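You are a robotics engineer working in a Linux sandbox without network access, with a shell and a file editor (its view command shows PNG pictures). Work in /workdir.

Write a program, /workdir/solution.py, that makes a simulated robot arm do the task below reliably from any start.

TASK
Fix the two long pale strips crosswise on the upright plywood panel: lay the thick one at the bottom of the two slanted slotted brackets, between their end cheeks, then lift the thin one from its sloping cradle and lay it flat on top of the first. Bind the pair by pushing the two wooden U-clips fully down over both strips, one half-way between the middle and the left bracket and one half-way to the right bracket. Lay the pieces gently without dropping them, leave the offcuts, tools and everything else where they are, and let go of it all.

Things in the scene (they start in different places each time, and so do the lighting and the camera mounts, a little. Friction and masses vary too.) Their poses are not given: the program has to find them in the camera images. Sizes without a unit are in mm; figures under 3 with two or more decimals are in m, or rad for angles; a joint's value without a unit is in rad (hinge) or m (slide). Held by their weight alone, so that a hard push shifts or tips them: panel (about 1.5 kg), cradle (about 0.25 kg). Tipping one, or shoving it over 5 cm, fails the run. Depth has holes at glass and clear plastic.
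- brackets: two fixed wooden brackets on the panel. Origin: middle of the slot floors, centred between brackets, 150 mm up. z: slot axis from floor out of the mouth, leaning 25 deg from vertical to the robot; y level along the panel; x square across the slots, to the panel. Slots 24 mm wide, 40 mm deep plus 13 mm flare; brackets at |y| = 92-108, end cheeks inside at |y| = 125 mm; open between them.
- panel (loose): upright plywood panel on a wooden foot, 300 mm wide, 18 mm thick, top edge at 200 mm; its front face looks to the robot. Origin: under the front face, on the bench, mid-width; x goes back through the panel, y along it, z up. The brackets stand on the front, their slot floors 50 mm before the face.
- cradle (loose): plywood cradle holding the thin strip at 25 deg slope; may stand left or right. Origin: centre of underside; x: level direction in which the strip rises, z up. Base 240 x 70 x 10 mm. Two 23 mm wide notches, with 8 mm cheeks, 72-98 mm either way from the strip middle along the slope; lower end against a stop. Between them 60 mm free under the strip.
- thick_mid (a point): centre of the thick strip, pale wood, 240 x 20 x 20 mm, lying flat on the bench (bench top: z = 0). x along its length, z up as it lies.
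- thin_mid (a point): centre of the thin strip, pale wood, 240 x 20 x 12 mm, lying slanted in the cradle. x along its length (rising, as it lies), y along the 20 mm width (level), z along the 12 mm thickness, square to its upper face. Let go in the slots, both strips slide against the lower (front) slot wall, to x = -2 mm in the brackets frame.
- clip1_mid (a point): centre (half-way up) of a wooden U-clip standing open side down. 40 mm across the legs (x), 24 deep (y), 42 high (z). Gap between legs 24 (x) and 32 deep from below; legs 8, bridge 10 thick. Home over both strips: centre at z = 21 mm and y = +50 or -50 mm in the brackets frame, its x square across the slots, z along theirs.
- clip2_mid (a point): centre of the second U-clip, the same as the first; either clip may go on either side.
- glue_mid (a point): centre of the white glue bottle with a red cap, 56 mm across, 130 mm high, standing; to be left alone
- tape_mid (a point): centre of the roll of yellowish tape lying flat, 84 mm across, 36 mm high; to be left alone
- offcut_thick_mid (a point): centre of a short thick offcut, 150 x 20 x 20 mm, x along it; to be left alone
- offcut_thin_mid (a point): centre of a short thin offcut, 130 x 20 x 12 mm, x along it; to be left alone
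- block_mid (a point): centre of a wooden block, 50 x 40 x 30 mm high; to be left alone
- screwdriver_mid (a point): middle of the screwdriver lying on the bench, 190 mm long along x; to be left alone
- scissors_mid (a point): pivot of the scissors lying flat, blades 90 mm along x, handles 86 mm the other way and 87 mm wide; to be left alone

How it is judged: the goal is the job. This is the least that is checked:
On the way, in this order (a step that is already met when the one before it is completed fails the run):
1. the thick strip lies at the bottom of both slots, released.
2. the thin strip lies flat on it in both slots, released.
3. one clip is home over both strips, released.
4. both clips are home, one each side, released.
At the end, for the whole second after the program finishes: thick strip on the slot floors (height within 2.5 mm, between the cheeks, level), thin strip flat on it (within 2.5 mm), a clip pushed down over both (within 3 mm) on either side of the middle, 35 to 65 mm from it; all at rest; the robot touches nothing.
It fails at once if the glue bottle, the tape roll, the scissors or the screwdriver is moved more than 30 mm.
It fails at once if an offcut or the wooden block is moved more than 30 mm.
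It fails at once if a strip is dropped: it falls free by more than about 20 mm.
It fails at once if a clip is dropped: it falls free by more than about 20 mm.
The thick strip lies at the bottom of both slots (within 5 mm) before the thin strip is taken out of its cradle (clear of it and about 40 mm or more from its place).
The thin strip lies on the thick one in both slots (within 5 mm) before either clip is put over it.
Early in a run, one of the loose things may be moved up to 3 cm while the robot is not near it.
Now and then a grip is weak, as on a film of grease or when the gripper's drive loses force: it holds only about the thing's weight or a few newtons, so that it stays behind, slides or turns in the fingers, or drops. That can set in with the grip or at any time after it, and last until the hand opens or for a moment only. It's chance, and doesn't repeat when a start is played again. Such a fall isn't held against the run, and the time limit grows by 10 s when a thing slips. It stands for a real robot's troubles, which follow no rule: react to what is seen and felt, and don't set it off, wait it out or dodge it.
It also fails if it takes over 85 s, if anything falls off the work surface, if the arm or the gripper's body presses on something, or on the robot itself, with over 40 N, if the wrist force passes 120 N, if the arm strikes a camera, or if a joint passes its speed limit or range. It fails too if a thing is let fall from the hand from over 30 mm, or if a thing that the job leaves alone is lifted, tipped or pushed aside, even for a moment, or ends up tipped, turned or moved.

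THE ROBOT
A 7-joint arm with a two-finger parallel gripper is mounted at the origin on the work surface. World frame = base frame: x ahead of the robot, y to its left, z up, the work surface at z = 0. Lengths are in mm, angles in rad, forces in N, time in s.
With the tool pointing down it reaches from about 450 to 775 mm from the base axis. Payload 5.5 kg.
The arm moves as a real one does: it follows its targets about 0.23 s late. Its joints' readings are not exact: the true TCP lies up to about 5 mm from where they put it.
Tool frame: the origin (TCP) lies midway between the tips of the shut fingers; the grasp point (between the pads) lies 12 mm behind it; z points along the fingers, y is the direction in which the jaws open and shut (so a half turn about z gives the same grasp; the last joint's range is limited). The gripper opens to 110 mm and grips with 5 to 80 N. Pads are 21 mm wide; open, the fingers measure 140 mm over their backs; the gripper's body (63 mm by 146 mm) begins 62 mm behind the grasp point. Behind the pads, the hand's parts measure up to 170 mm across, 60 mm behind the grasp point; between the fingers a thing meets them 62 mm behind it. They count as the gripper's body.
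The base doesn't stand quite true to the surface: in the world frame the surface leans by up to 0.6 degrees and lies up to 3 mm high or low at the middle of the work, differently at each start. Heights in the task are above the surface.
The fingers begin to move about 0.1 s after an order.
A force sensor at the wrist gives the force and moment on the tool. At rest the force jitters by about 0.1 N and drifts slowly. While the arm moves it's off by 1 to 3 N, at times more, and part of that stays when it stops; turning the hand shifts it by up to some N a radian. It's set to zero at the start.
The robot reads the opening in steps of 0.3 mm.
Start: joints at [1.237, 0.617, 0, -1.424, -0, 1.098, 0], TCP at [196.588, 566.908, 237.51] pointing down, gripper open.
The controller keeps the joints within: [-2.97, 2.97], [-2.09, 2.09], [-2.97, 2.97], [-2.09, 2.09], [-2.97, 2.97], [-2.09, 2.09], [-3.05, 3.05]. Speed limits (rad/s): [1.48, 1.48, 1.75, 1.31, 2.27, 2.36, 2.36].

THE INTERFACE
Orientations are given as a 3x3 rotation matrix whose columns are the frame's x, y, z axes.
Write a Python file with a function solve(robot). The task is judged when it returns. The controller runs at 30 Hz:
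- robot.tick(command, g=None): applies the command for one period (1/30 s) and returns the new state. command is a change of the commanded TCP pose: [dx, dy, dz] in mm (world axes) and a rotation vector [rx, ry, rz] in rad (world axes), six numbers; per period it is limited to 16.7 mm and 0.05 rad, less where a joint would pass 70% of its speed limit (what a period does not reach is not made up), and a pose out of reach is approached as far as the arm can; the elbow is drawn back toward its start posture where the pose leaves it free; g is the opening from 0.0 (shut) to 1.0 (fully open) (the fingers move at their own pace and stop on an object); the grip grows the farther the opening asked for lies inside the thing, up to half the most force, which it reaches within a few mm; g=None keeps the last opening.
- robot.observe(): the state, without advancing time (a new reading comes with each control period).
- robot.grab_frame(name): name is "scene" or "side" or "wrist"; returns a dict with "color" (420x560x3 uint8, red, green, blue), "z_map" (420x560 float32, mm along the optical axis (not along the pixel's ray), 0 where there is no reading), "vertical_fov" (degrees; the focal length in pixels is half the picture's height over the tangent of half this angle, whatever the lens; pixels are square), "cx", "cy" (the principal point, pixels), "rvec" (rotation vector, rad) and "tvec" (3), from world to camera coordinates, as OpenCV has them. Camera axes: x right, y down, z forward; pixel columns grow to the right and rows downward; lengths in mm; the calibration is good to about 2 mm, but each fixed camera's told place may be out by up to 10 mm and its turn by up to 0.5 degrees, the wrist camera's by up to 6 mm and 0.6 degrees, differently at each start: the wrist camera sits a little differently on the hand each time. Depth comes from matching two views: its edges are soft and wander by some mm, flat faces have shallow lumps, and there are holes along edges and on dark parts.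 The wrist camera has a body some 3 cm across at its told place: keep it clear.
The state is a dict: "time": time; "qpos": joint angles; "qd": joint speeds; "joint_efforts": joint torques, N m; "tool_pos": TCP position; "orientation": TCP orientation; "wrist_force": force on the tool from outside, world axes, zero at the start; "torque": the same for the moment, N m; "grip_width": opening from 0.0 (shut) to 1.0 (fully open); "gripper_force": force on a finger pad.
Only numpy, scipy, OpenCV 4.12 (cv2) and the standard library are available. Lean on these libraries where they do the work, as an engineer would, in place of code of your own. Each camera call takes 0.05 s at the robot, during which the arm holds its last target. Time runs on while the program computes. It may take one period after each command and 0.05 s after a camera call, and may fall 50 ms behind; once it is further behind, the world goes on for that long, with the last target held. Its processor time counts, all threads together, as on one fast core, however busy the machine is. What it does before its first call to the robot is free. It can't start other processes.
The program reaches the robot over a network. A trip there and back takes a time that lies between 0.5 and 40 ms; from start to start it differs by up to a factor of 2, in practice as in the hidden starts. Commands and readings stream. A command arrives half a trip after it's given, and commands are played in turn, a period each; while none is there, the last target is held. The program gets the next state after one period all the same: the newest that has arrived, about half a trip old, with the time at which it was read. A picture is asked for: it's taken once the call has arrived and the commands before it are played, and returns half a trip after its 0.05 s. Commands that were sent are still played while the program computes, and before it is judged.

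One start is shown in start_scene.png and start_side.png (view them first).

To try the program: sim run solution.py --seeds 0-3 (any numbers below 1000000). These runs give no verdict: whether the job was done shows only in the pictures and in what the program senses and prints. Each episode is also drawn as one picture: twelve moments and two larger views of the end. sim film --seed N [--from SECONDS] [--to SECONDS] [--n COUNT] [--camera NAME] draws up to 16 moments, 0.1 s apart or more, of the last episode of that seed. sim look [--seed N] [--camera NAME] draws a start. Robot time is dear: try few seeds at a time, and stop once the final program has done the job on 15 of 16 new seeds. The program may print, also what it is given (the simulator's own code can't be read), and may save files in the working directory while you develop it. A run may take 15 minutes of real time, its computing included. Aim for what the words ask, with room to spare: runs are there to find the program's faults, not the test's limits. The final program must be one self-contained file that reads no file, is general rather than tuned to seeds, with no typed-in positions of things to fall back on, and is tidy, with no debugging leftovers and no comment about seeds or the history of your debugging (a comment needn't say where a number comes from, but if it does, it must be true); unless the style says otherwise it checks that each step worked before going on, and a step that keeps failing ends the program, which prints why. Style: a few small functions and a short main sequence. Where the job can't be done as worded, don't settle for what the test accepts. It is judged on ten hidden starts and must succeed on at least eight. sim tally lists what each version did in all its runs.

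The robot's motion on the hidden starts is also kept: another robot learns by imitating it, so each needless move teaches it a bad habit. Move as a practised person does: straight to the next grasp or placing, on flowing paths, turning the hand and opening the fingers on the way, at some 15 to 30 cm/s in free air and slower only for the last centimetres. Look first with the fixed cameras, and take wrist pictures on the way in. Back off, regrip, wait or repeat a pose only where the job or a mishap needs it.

View /workdir/start_scene.png

View /workdir/start_side.png

```bash
cd /workdir; ls -la; sim --help; sim run --help; sim look --help; sim film --help; nproc; python3 -c "import matplotlib; print(matplotlib.__version__)"; python3 --version
```

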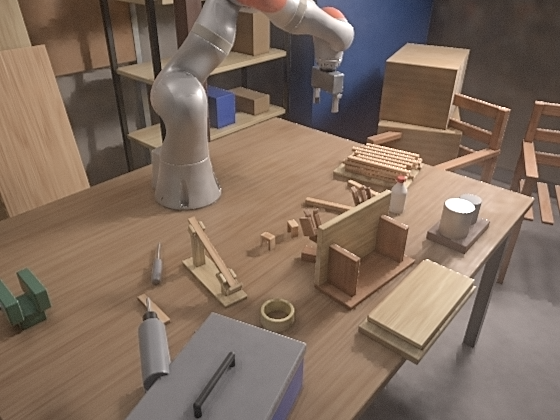

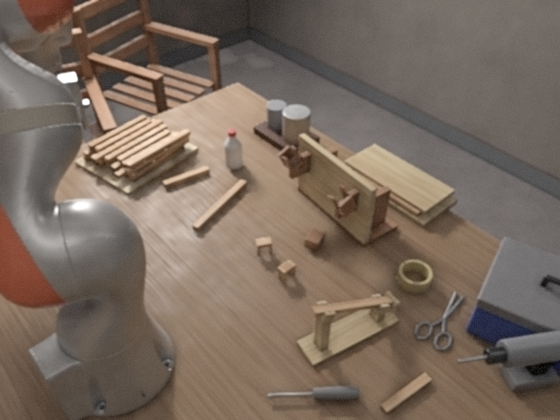

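```text
total 676
drwxr-xr-x  3 agent agent   4096 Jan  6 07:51 .
drwxr-xr-x 23 root  root    4096 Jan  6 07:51 ..
drwxr-xr-x  2 agent agent   4096 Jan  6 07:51 pics
-rw-r--r--  1 agent agent 347190 Jan  1  1970 start_scene.png
-rw-r--r--  1 agent agent 328469 Jan  1  1970 start_side.png
usage: sim [-h] {run,look,film,tally} ...

positional arguments:
  {run,look,film,tally}

options:
  -h, --help            show this help message and exit
usage: sim run [-h] [--seeds SEEDS] [--film] program

positional arguments:
  program

options:
  -h, --help     show this help message and exit
  --seeds SEEDS
  --film
usage: sim look [-h] [--seed SEED] [--camera CAMERA]

options:
  -h, --help       show this help message and exit
  --seed SEED
  --camera CAMERA
usage: sim film [-h] [--seed SEED] [--from START] [--to STOP] [--n N]
                [--camera CAMERA]

options:
  -h, --help       show this help message and exit
  --seed SEED
  --from START
  --to STOP
  --n N
  --camera CAMERA
4
Python 3.13.15
Traceback (most recent call last):
  File "<string>", line 1, in <module>
    import matplotlib; print(matplotlib.__version__)
    ^^^^^^^^^^^^^^^^^
ModuleNotFoundError: No module named 'matplotlib'
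```

```bash
cd /workdir; mkdir -p data dev; cat > dev/grab.py <<'E'
import numpy as np, pickle, time, os
def solve(robot):
    s=robot.observe(); print(s)
    fr={n:robot.grab_frame(n) for n in ("scene","side","wrist")}
    for n,f in fr.items(): print(n,{k:v for k,v in f.items() if k not in("color","z_map")})
    k=len(os.listdir('/workdir/data'))
    pickle.dump((s,fr),open(f'/workdir/data/start{k}.pkl','wb'))
    print(robot.observe()['time'])
E
time sim run dev/grab.py --seeds 0-3; ls data pics; pip list 2>/dev/null
```

```text
seed 0: ran (1.52 s)
  peaks (forces smoothed over 0.04 s; joint_speed as a share of its limit): {'wrist_N': 0.03, 'joint_speed': 0.0}
  printed:
    {'time': 0.0, 'qpos': array([ 1.23699161e+00,  6.17295442e-01,  1.61749078e-05, -1.42439634e+00,
           -7.22961242e-08,  1.09827736e+00,  1.61232573e-05]), 'qd': array([-0.00222291, -0.00108013, -0.0014897 , -0.00029134,  0.00114241,
            0.00332841,  0.00028708]), 'joint_efforts': array([-1.43014750e-01, -6.03557314e+01, -4.84184210e-01,  2.46466329e+01,
           -6.31084453e-01,  1.72191503e-02,  1.37646275e-02]), 'tool_pos': array([196.58685339, 566.91721614, 237.51429368]), 'orientation': array([[-3.27642424e-01, -9.44801655e-01,  5.23120595e-04],
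           [-9.44800405e-01,  3.27642842e-01,  1.53694642e-03],
           [-1.62350624e-03,  9.32430056e-06, -9.99998682e-01]]), 'wrist_force': array([0., 0., 0.]), 'torque': array([-0.00287144, -0.00185735, -0.0043191 ]), 'gripper_force': 0.0, 'grip_width': 0.9993846153846154}
    scene {'vertical_fov': 48.001865990401086, 'cx': 283.7420481535255, 'cy': 208.87246708381318, 'rvec': array([ 2.02442962,  0.73196179, -0.40007628]), 'tvec': array([-368.55790007,  -57.89091515, 1747.03820191])}
    side {'vertical_fov': 44.7874474701799, 'cx': 282.89062119203135, 'cy': 226.4317134804405, 'rvec': array([ 2.19569415, -0.82466346,  0.3588544 ]), 'tvec': array([-366.86949646,  291.53527485, 1108.70807541])}
    wrist {'vertical_fov': 61.18811096123233, 'cx': 281.55336878233936, 'cy': 210.5414621710551, 'rvec': array([-2.84445759,  0.4791343 ,  0.06326124]), 'tvec': array([ 18.64651354, 546.39261739, 534.06636529])}
    0.2083
seed 1: ran (1.51 s)
  peaks (forces smoothed over 0.04 s; joint_speed as a share of its limit): {'wrist_N': 0.03, 'joint_speed': 0.0}
  printed:
    {'time': 0.0, 'qpos': array([ 1.23700176e+00,  6.17304823e-01,  1.83100882e-06, -1.42440664e+00,
            2.84825644e-06,  1.09830466e+00, -4.33231690e-06]), 'qd': array([-0.00170059, -0.00035718,  0.00198651,  0.00110354,  0.00118491,
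            0.00056189,  0.00082819]), 'joint_efforts': array([-4.85326042e-01, -6.00518787e+01, -6.39137960e-01,  2.47994161e+01,
           -6.37859385e-01, -5.80778291e-03,  1.35671182e-02]), 'tool_pos': array([196.58351066, 566.90390085, 237.50497786]), 'orientation': array([[-3.27625821e-01, -9.44807418e-01,  5.13119691e-04],
           [-9.44806242e-01,  3.27626223e-01,  1.49069432e-03],
           [-1.57653052e-03,  3.59126380e-06, -9.99998757e-01]]), 'wrist_force': array([0., 0., 0.]), 'torque': array([ 0.00426214, -0.00975157,  0.0028851 ]), 'gripper_force': 0.0, 'grip_width': 0.9993846153846154}
    scene {'vertical_fov': 48.001865990401086, 'cx': 283.7420481535255, 'cy': 208.87246708381318, 'rvec': array([ 2.00423734,  0.71440312, -0.40769175]), 'tvec': array([-373.26514377,  -59.86967176, 1742.13330735])}
    side {'vertical_fov': 44.7874474701799, 'cx': 282.89062119203135, 'cy': 226.4317134804405, 'rvec': array([ 2.19780927, -0.87176753,  0.336439  ]), 'tvec': array([-350.38069895,  310.30227221, 1115.15373341])}
    wrist {'vertical_fov': 61.18811096123233, 'cx': 281.55336878233936, 'cy': 210.5414621710551, 'rvec': array([-2.84445821,  0.47913452,  0.06326108]), 'tvec': array([ 18.64348343, 546.39263415, 534.06649757])}
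    0.2
seed 2: ran (1.52 s)
  peaks (forces smoothed over 0.04 s; joint_speed as a share of its limit): {'wrist_N': 0.02, 'joint_speed': 0.0}
  printed:
    {'time': 0.0, 'qpos': array([ 1.23701564e+00,  6.17305180e-01,  8.55243821e-06, -1.42439725e+00,
           -8.19958871e-06,  1.09831263e+00,  2.54003634e-06]), 'qd': array([ 0.00102351,  0.00061834,  0.0014189 , -0.00158153,  0.00069882,
            0.00122993,  0.00017951]), 'joint_efforts': array([-5.99380654e-02, -6.04177358e+01, -4.59323993e-01,  2.46151769e+01,
           -6.21907009e-01,  2.46651141e-02, -2.28444756e-03]), 'tool_pos': array([196.57539812, 566.90889797, 237.50811214]), 'orientation': array([[-3.27609281e-01, -9.44813151e-01,  5.19058278e-04],
           [-9.44811976e-01,  3.27609692e-01,  1.48976198e-03],
           [-1.57759523e-03, -2.35262673e-06, -9.99998756e-01]]), 'wrist_force': array([0., 0., 0.]), 'torque': array([ 0.0010734 ,  0.00560002, -0.00304998]), 'gripper_force': 0.0, 'grip_width': 0.9993846153846154}
    scene {'vertical_fov': 48.001865990401086, 'cx': 283.7420481535255, 'cy': 208.87246708381318, 'rvec': array([ 2.03077494,  0.72334157, -0.42295596]), 'tvec': array([-365.85845547,  -71.75994014, 1742.30971298])}
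    side {'vertical_fov': 44.7874474701799, 'cx': 282.89062119203135, 'cy': 226.4317134804405, 'rvec': array([ 2.20291151, -0.86106489,  0.37443115]), 'tvec': array([-375.28855573,  310.61496562, 1119.53667954])}
    wrist {'vertical_fov': 61.18811096123233, 'cx': 281.55336878233936, 'cy': 210.5414621710551, 'rvec': array([-2.84445787,  0.47913438,  0.06326101]), 'tvec': array([ 18.63944232, 546.3930952 , 534.06749163])}
    0.2167
seed 3: ran (1.53 s)
  peaks (forces smoothed over 0.04 s; joint_speed as a share of its limit): {'wrist_N': 0.03, 'joint_speed': 0.0}
  printed:
    {'time': 0.0, 'qpos': array([ 1.23700578e+00,  6.17303336e-01, -1.67410469e-06, -1.42439847e+00,
            1.67542754e-05,  1.09829917e+00,  5.79244991e-06]), 'qd': array([ 9.43777224e-05,  1.00813178e-03, -3.91700081e-04, -1.34824830e-03,
           -2.52565136e-04, -1.36144229e-03, -8.33473320e-05]), 'joint_efforts': array([ 5.01814017e-01, -6.03713632e+01, -1.84324398e-01,  2.46214457e+01,
           -5.95178925e-01,  2.89784427e-02,  1.67021413e-02]), 'tool_pos': array([196.58158411, 566.9104264 , 237.50878716]), 'orientation': array([[-3.27640260e-01, -9.44802414e-01,  5.08295695e-04],
           [-9.44801210e-01,  3.27640654e-01,  1.50838995e-03],
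           [-1.59166880e-03,  1.39708877e-05, -9.99998733e-01]]), 'wrist_force': array([0., 0., 0.]), 'torque': array([-0.00283664, -0.00394344, -0.0060302 ]), 'gripper_force': 0.0, 'grip_width': 0.9993846153846154}
    scene {'vertical_fov': 48.001865990401086, 'cx': 283.7420481535255, 'cy': 208.87246708381318, 'rvec': array([ 2.03479321,  0.74317142, -0.40160423]), 'tvec': array([-362.415311  ,  -95.44736469, 1749.61938491])}
    side {'vertical_fov': 44.7874474701799, 'cx': 282.89062119203135, 'cy': 226.4317134804405, 'rvec': array([ 2.19225015, -0.84352282,  0.3944662 ]), 'tvec': array([-358.54741803,  291.31202605, 1090.4528466 ])}
    wrist {'vertical_fov': 61.18811096123233, 'cx': 281.55336878233936, 'cy': 210.5414621710551, 'rvec': array([-2.84445807,  0.47913426,  0.06326103]), 'tvec': array([ 18.64437598, 546.39229609, 534.06628595])}
    0.225
4 run
data:
start0.pkl
start1.pkl
start2.pkl
start3.pkl

pics:

real	0m4.161s
user	0m0.026s
sys	0m0.004s
```

```bash
cd /workdir; cat > dev/v.py <<'E'
import numpy as np, pickle, cv2
from scipy.spatial.transform import Rotation as Rot
def cam(f):
    R=cv2.Rodrigues(np.asarray(f['rvec'],float))[0]; t=np.asarray(f['tvec']); fl=210/np.tan(np.radians(f['vertical_fov'])/2)
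    return R,t,fl
def cloud(f):
    R,t,fl=cam(f); z=f['z_map']; v,u=np.mgrid[:420,:560]
    P=np.stack([(u-f['cx'])/fl*z,(v-f['cy'])/fl*z,z],-1)
    return (P-t)@R
def top(fs,res=1.5,x=(100,1000),y=(-650,650),zmax=260):
    W=int((y[1]-y[0])/res);H=int((x[1]-x[0])/res)
    im=np.zeros((H,W,3),np.uint8);hm=np.zeros((H,W,3),np.uint8)
    P=np.concatenate([cloud(f)[f['z_map']>0] for f in fs]);C=np.concatenate([f['color'][f['z_map']>0] for f in fs])
    m=(P[:,2]<zmax)&(P[:,2]>-30);P=P[m];C=C[m];o=np.argsort(P[:,2]);P=P[o];C=C[o]
    r=((x[1]-P[:,0])/res).astype(int);c=((y[1]-P[:,1])/res).astype(int);m=(r>=0)&(r<H-1)&(c>=0)&(c<W-1)
    col=cv2.applyColorMap(np.clip(np.sqrt(np.clip(P[:,2]+5,0,None)/210)*255,0,255).astype(np.uint8)[:,None],cv2.COLORMAP_TURBO)[:,0]
    for a in(0,1):
      for b in (0,1):
        im[r[m]+a,c[m]+b]=C[m][:,::-1];hm[r[m]+a,c[m]+b]=col[m]
    return im,hm
E
cat > dev/a.py <<'E'
from v import *
rows=[]
for k in range(4):
    s,fr=pickle.load(open(f'../data/start{k}.pkl','rb'))
    rows.append(np.hstack([fr[n]['color'][...,::-1] for n in fr]))
    for n,f in fr.items():
        R,t,fl=cam(f); c=-R.T@t; print(n,c.round(1))
        if n=='wrist': print(s['orientation'].T@(c-s['tool_pos']),'\n',s['orientation'].T@R.T)
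cv2.imwrite('../pics/a.png',np.vstack(rows))
s,fr=pickle.load(open(f'../data/start0.pkl','rb'))
cv2.imwrite('../pics/b.png',np.vstack([np.hstack(top([fr[n]])) for n in ('scene','side')]))
E
cd dev; python3 a.py
```

View /workdir/pics/a.png

View /workdir/pics/b.png

```text
scene [1261.5 -926.   851.9]
side [-132.3 -687.4 1000.4]
wrist [200.5 634.7 375.6]
[ -65.55007758   18.45916075 -137.99834301] 
 [[ 3.92648188e-05  9.65964352e-01  2.58675221e-01]
 [-9.99999912e-01 -7.04045708e-05  4.14701959e-04]
 [ 4.18799227e-04 -2.58675215e-01  9.65964263e-01]]
scene [1255.6 -938.5  862.7]
side [-158.1 -675.3  959.9]
wrist [200.5 634.7 375.6]
[ -65.5467906    18.47387868 -137.99561323] 
 [[ 6.37673929e-06  9.65960754e-01  2.58688658e-01]
 [-9.99999919e-01 -9.79836964e-05  3.90527921e-04]
 [ 4.02581916e-04 -2.58688640e-01  9.65960675e-01]]
scene [1245.8 -935.7  874. ]
side [-127.8 -705.6  966.8]
wrist [200.5 634.7 375.6]
[ -65.54350602   18.4781955  -137.9877901 ] 
 [[ 4.17293567e-06  9.65952391e-01  2.58719883e-01]
 [-9.99999917e-01 -1.01343997e-04  3.94505478e-04]
 [ 4.07293216e-04 -2.58719864e-01  9.65952311e-01]]
scene [1257.5 -952.9  829.9]
side [-120.5 -685.4  989.1]
wrist [200.5 634.7 375.6]
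[ -65.55084246   18.47438879 -138.0008321 ] 
 [[ 2.18241878e-05  9.65964717e-01  2.58673859e-01]
 [-9.99999914e-01 -8.57451931e-05  4.04567426e-04]
 [ 4.12977899e-04 -2.58673846e-01  9.65964632e-01]]
```

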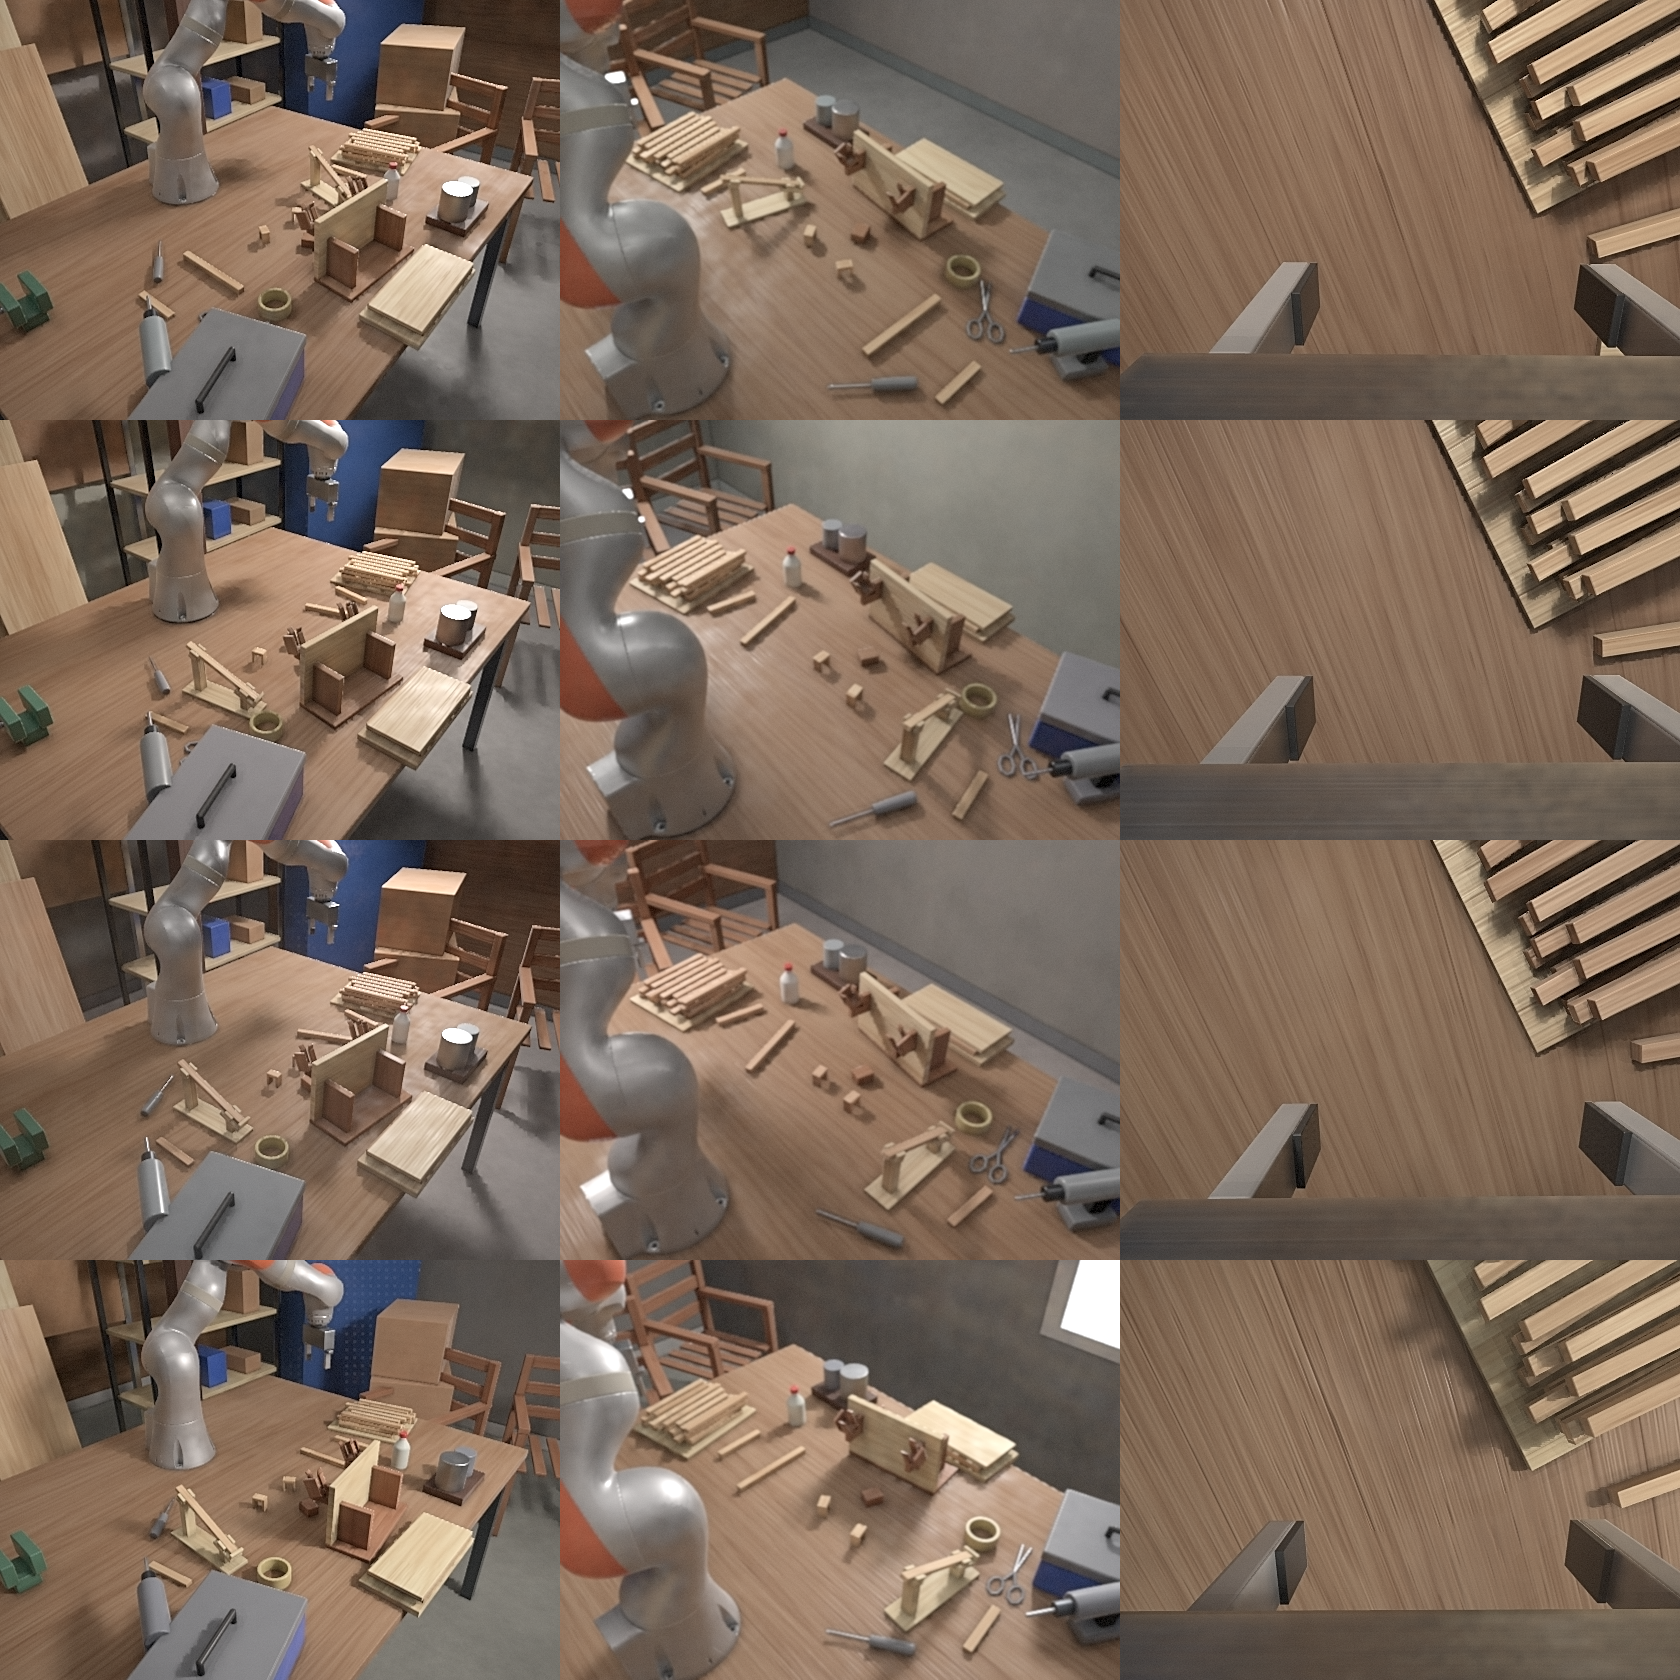

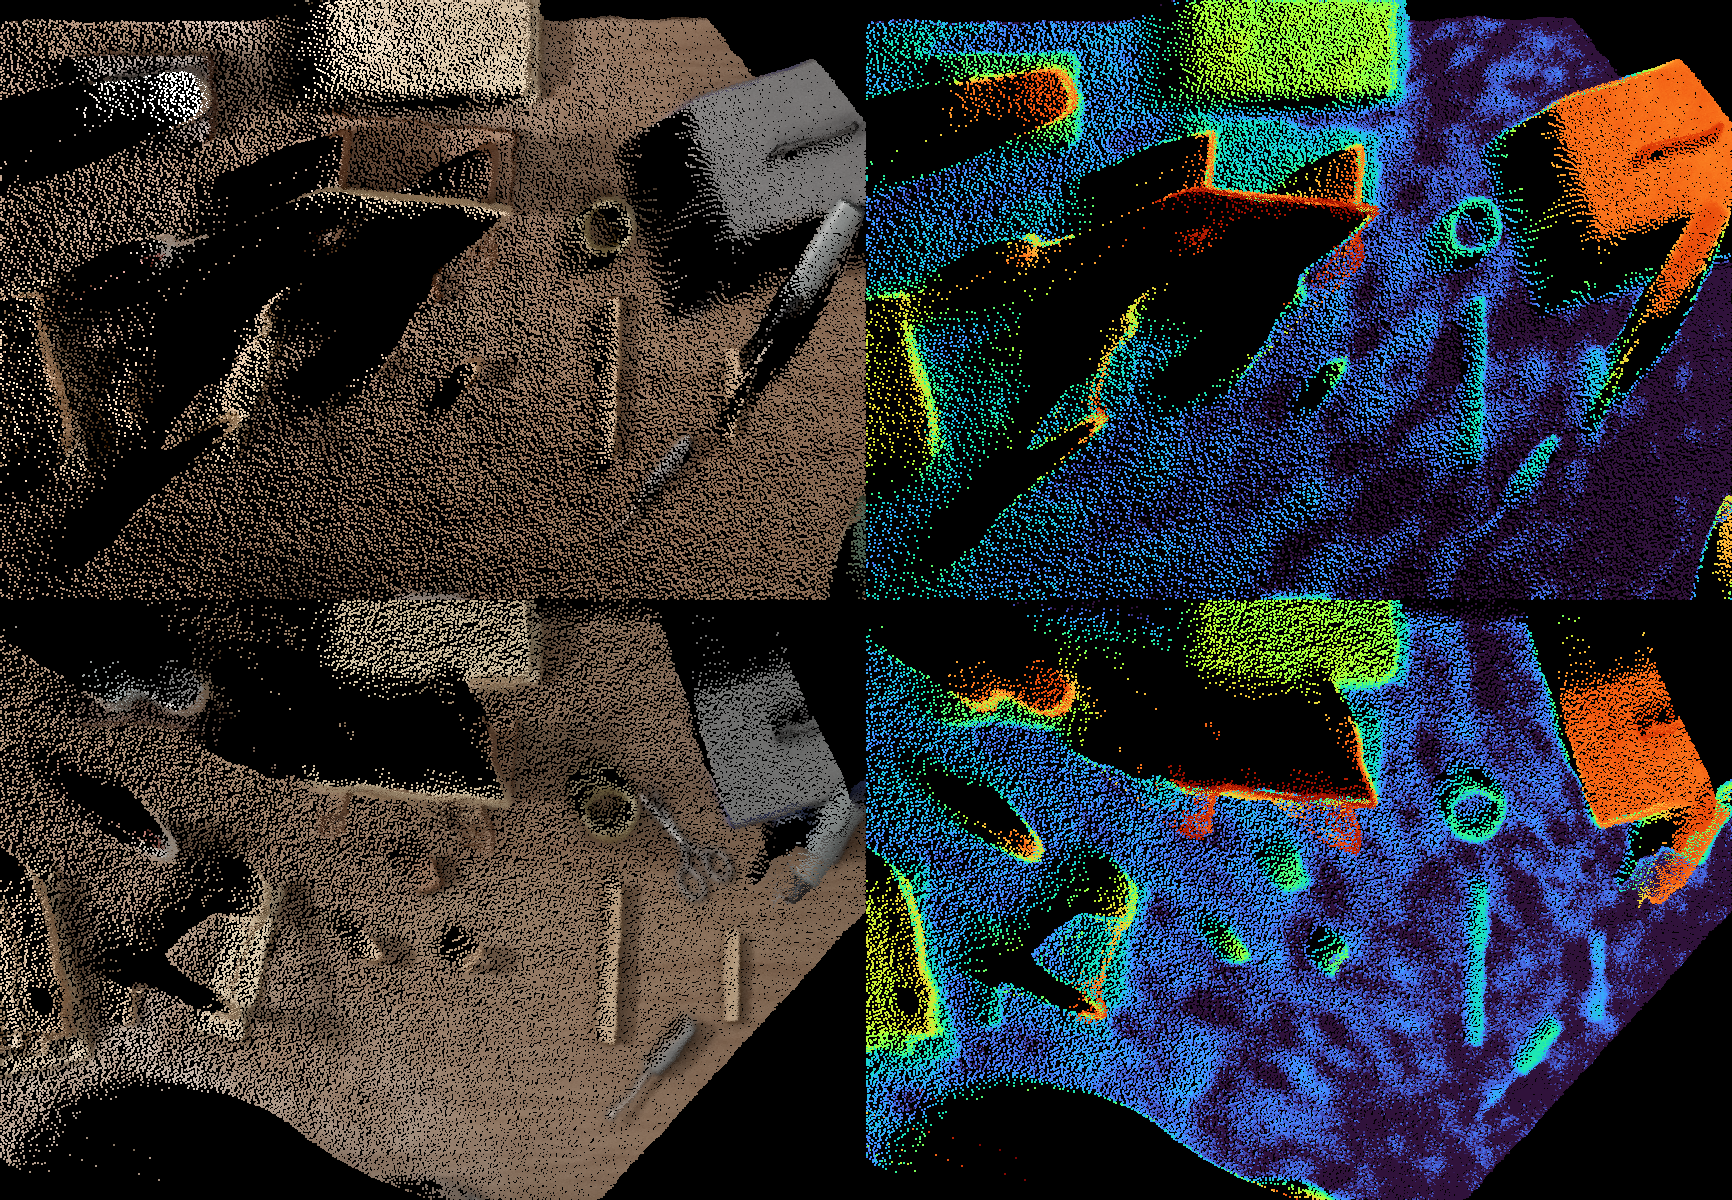

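```bash
cd /workdir; cat > dev/explore.py <<'E'
import numpy as np, pickle
from scipy.spatial.transform import Rotation as Rot
def solve(robot):
    s=robot.observe(); cur=[s['tool_pos'].copy(),s['orientation'].copy()]; log=[]; frames=[]
    def snap(tag):
        s0=robot.observe(); f=robot.grab_frame('wrist'); frames.append((tag,s0,f,robot.observe()))
    def move(p,R,g=None,v=250,wait=15,mid=None):
        p=np.array(p,float); p0,R0=cur; rv=Rot.from_matrix(R@R0.T).as_rotvec()
        n=int(30*max(np.linalg.norm(p-p0)/v*1.5,np.linalg.norm(rv)*1.5/1.0,.3)); last=0
        for i in range(1,n+1+wait):
            u=min(i/n,1); u=u*u*(3-2*u)
            st=robot.tick(np.r_[(p-p0),rv]*(u-last),g); last=u; log.append((p0+(p-p0)*u,st))
            if mid and i==int(n*.7): snap(mid)
        cur[:]=p,R
        print(np.round(st['tool_pos']-p,2),np.round(Rot.from_matrix(st['orientation']@R.T).as_rotvec(),4),st['qpos'].round(2),st['wrist_force'].round(1),st['time'])
    def down(yaw): return Rot.from_euler('z',yaw).as_matrix()@np.diag([-1.,1,-1])
    snap('start')
    Rc=Rot.from_euler('y',25,degrees=True).as_matrix()@down(0)
    move(np.array([480,285,100])+180*-Rc[:,2],Rc,0.5); snap('cradle')
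    move([480,110,150],down(0),0.6,mid='moving'); snap('clip150')
    move([480,110,85],down(0),0.6); snap('clip85')
    Rb=Rot.from_euler('y',-25,degrees=True).as_matrix()@down(np.pi/2)
    o=np.array([655,30,150])
    move(o-Rb[:,2]*200,Rb,0.3); snap('br200')
    move(o-Rb[:,2]*110,Rb,0.2); snap('br110')
    Rb=Rot.from_euler('y',-25,degrees=True).as_matrix()@down(0)
    move(o-Rb[:,2]*130,Rb,1); snap('brfront')
    Rb=Rot.from_euler('y',-25,degrees=True).as_matrix()@down(-np.pi/2)
    move(o-Rb[:,2]*150,Rb,0); snap('br150')
    move([480,-268,190],down(0),0.5); snap('thick')
    pickle.dump((frames,log),open('/workdir/data/ex0.pkl','wb'))
E
sim run dev/explore.py --seeds 0
cat > dev/a.py <<'E'
from v import *
frames,log=pickle.load(open('../data/ex0.pkl','rb'))
ims=[]
for tag,s,f,s1 in frames:
    z=f['z_map']; d=cv2.applyColorMap((np.clip((z-80)/400,0,1)*255).astype(np.uint8),cv2.COLORMAP_TURBO); d[z==0]=0
    ims.append(np.hstack([f['color'][...,::-1],d])); print(tag,z[z>0].min(),s['time'],s1['time'])
cv2.imwrite('../pics/a.png',np.vstack([np.hstack(ims[i:i+2]) for i in(0,2)]))
cv2.imwrite('../pics/b.png',np.vstack([np.hstack(ims[i:i+2]) for i in(4,6,8)]))
E
cd dev; python3 a.py
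```

View /workdir/pics/a.png

View /workdir/pics/b.png

```text
seed 0: ran (20.47 s)
  peaks (forces smoothed over 0.04 s; joint_speed as a share of its limit): {'wrist_N': 2.41, 'joint_speed': 0.7}
  printed:
    [-0.1   0.05 -0.03] [ 0.     -0.      0.0003] [ 0.44  0.95 -0.09 -0.83  0.23  1.77  0.37] [ 0.8 -0.8 -0.7] 3.3
    [ 8.94 19.96 12.74] [ 0.0002  0.0495 -0.0003] [ 0.33  0.56 -0.11 -1.75  0.09  0.88  0.18] [ 0.5 -1.1  0. ] 5.25
    [ 8.86 19.78 13.12] [ 0.0002  0.0491 -0.0003] [ 0.3   0.68 -0.07 -1.77  0.08  0.75  0.19] [ 0.8 -0.6 -0.3] 6.2
    [ 8.84 19.82 12.56] [-0.0442  0.0003 -0.0215] [ 0.07  0.24  0.09 -1.76 -0.2   0.72 -1.29] [-0.5 -0.1 -0.1] 9.175
    [ 8.7 19.8 13. ] [-0.0443  0.0003 -0.021 ] [ 0.11  0.42  0.02 -1.75 -0.21  0.56 -1.28] [-0.1  0.  -0.2] 10.2833
    [ 8.88 19.8  12.63] [0.0001 0.049  0.0004] [ 0.27  0.4  -0.22 -1.72  0.09  0.65  0.02] [ 0.9 -0.8  0.4] 13.2
    [ 8.87 19.8  12.61] [ 0.0443 -0.0002  0.021 ] [ 0.31  0.34 -0.29 -1.77  0.21  0.61  1.47] [-0.1 -1.7 -0.2] 16.1083
    [ 8.9  19.89 12.66] [ 0.0003  0.0489 -0.0008] [-0.48  0.58  0.03 -1.59 -0.05  1.02 -0.43] [ 0.9 -0.9 -0.1] 19.0833
seed 0 drawn, picture: /workdir/pics/film_5_0.png
1 run
start 52.040997 0.0 0.0667
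cradle 51.740883 3.3 3.375
moving 51.60878 4.275 4.35
clip150 52.05535 5.25 5.3333
clip85 51.745274 6.2 6.275
br200 51.650444 9.175 9.25
br110 51.254505 10.2833 10.3667
brfront 51.45686 13.2 13.275
br150 51.78519 16.1083 16.1833
thick 51.70726 19.0833 19.1667
```

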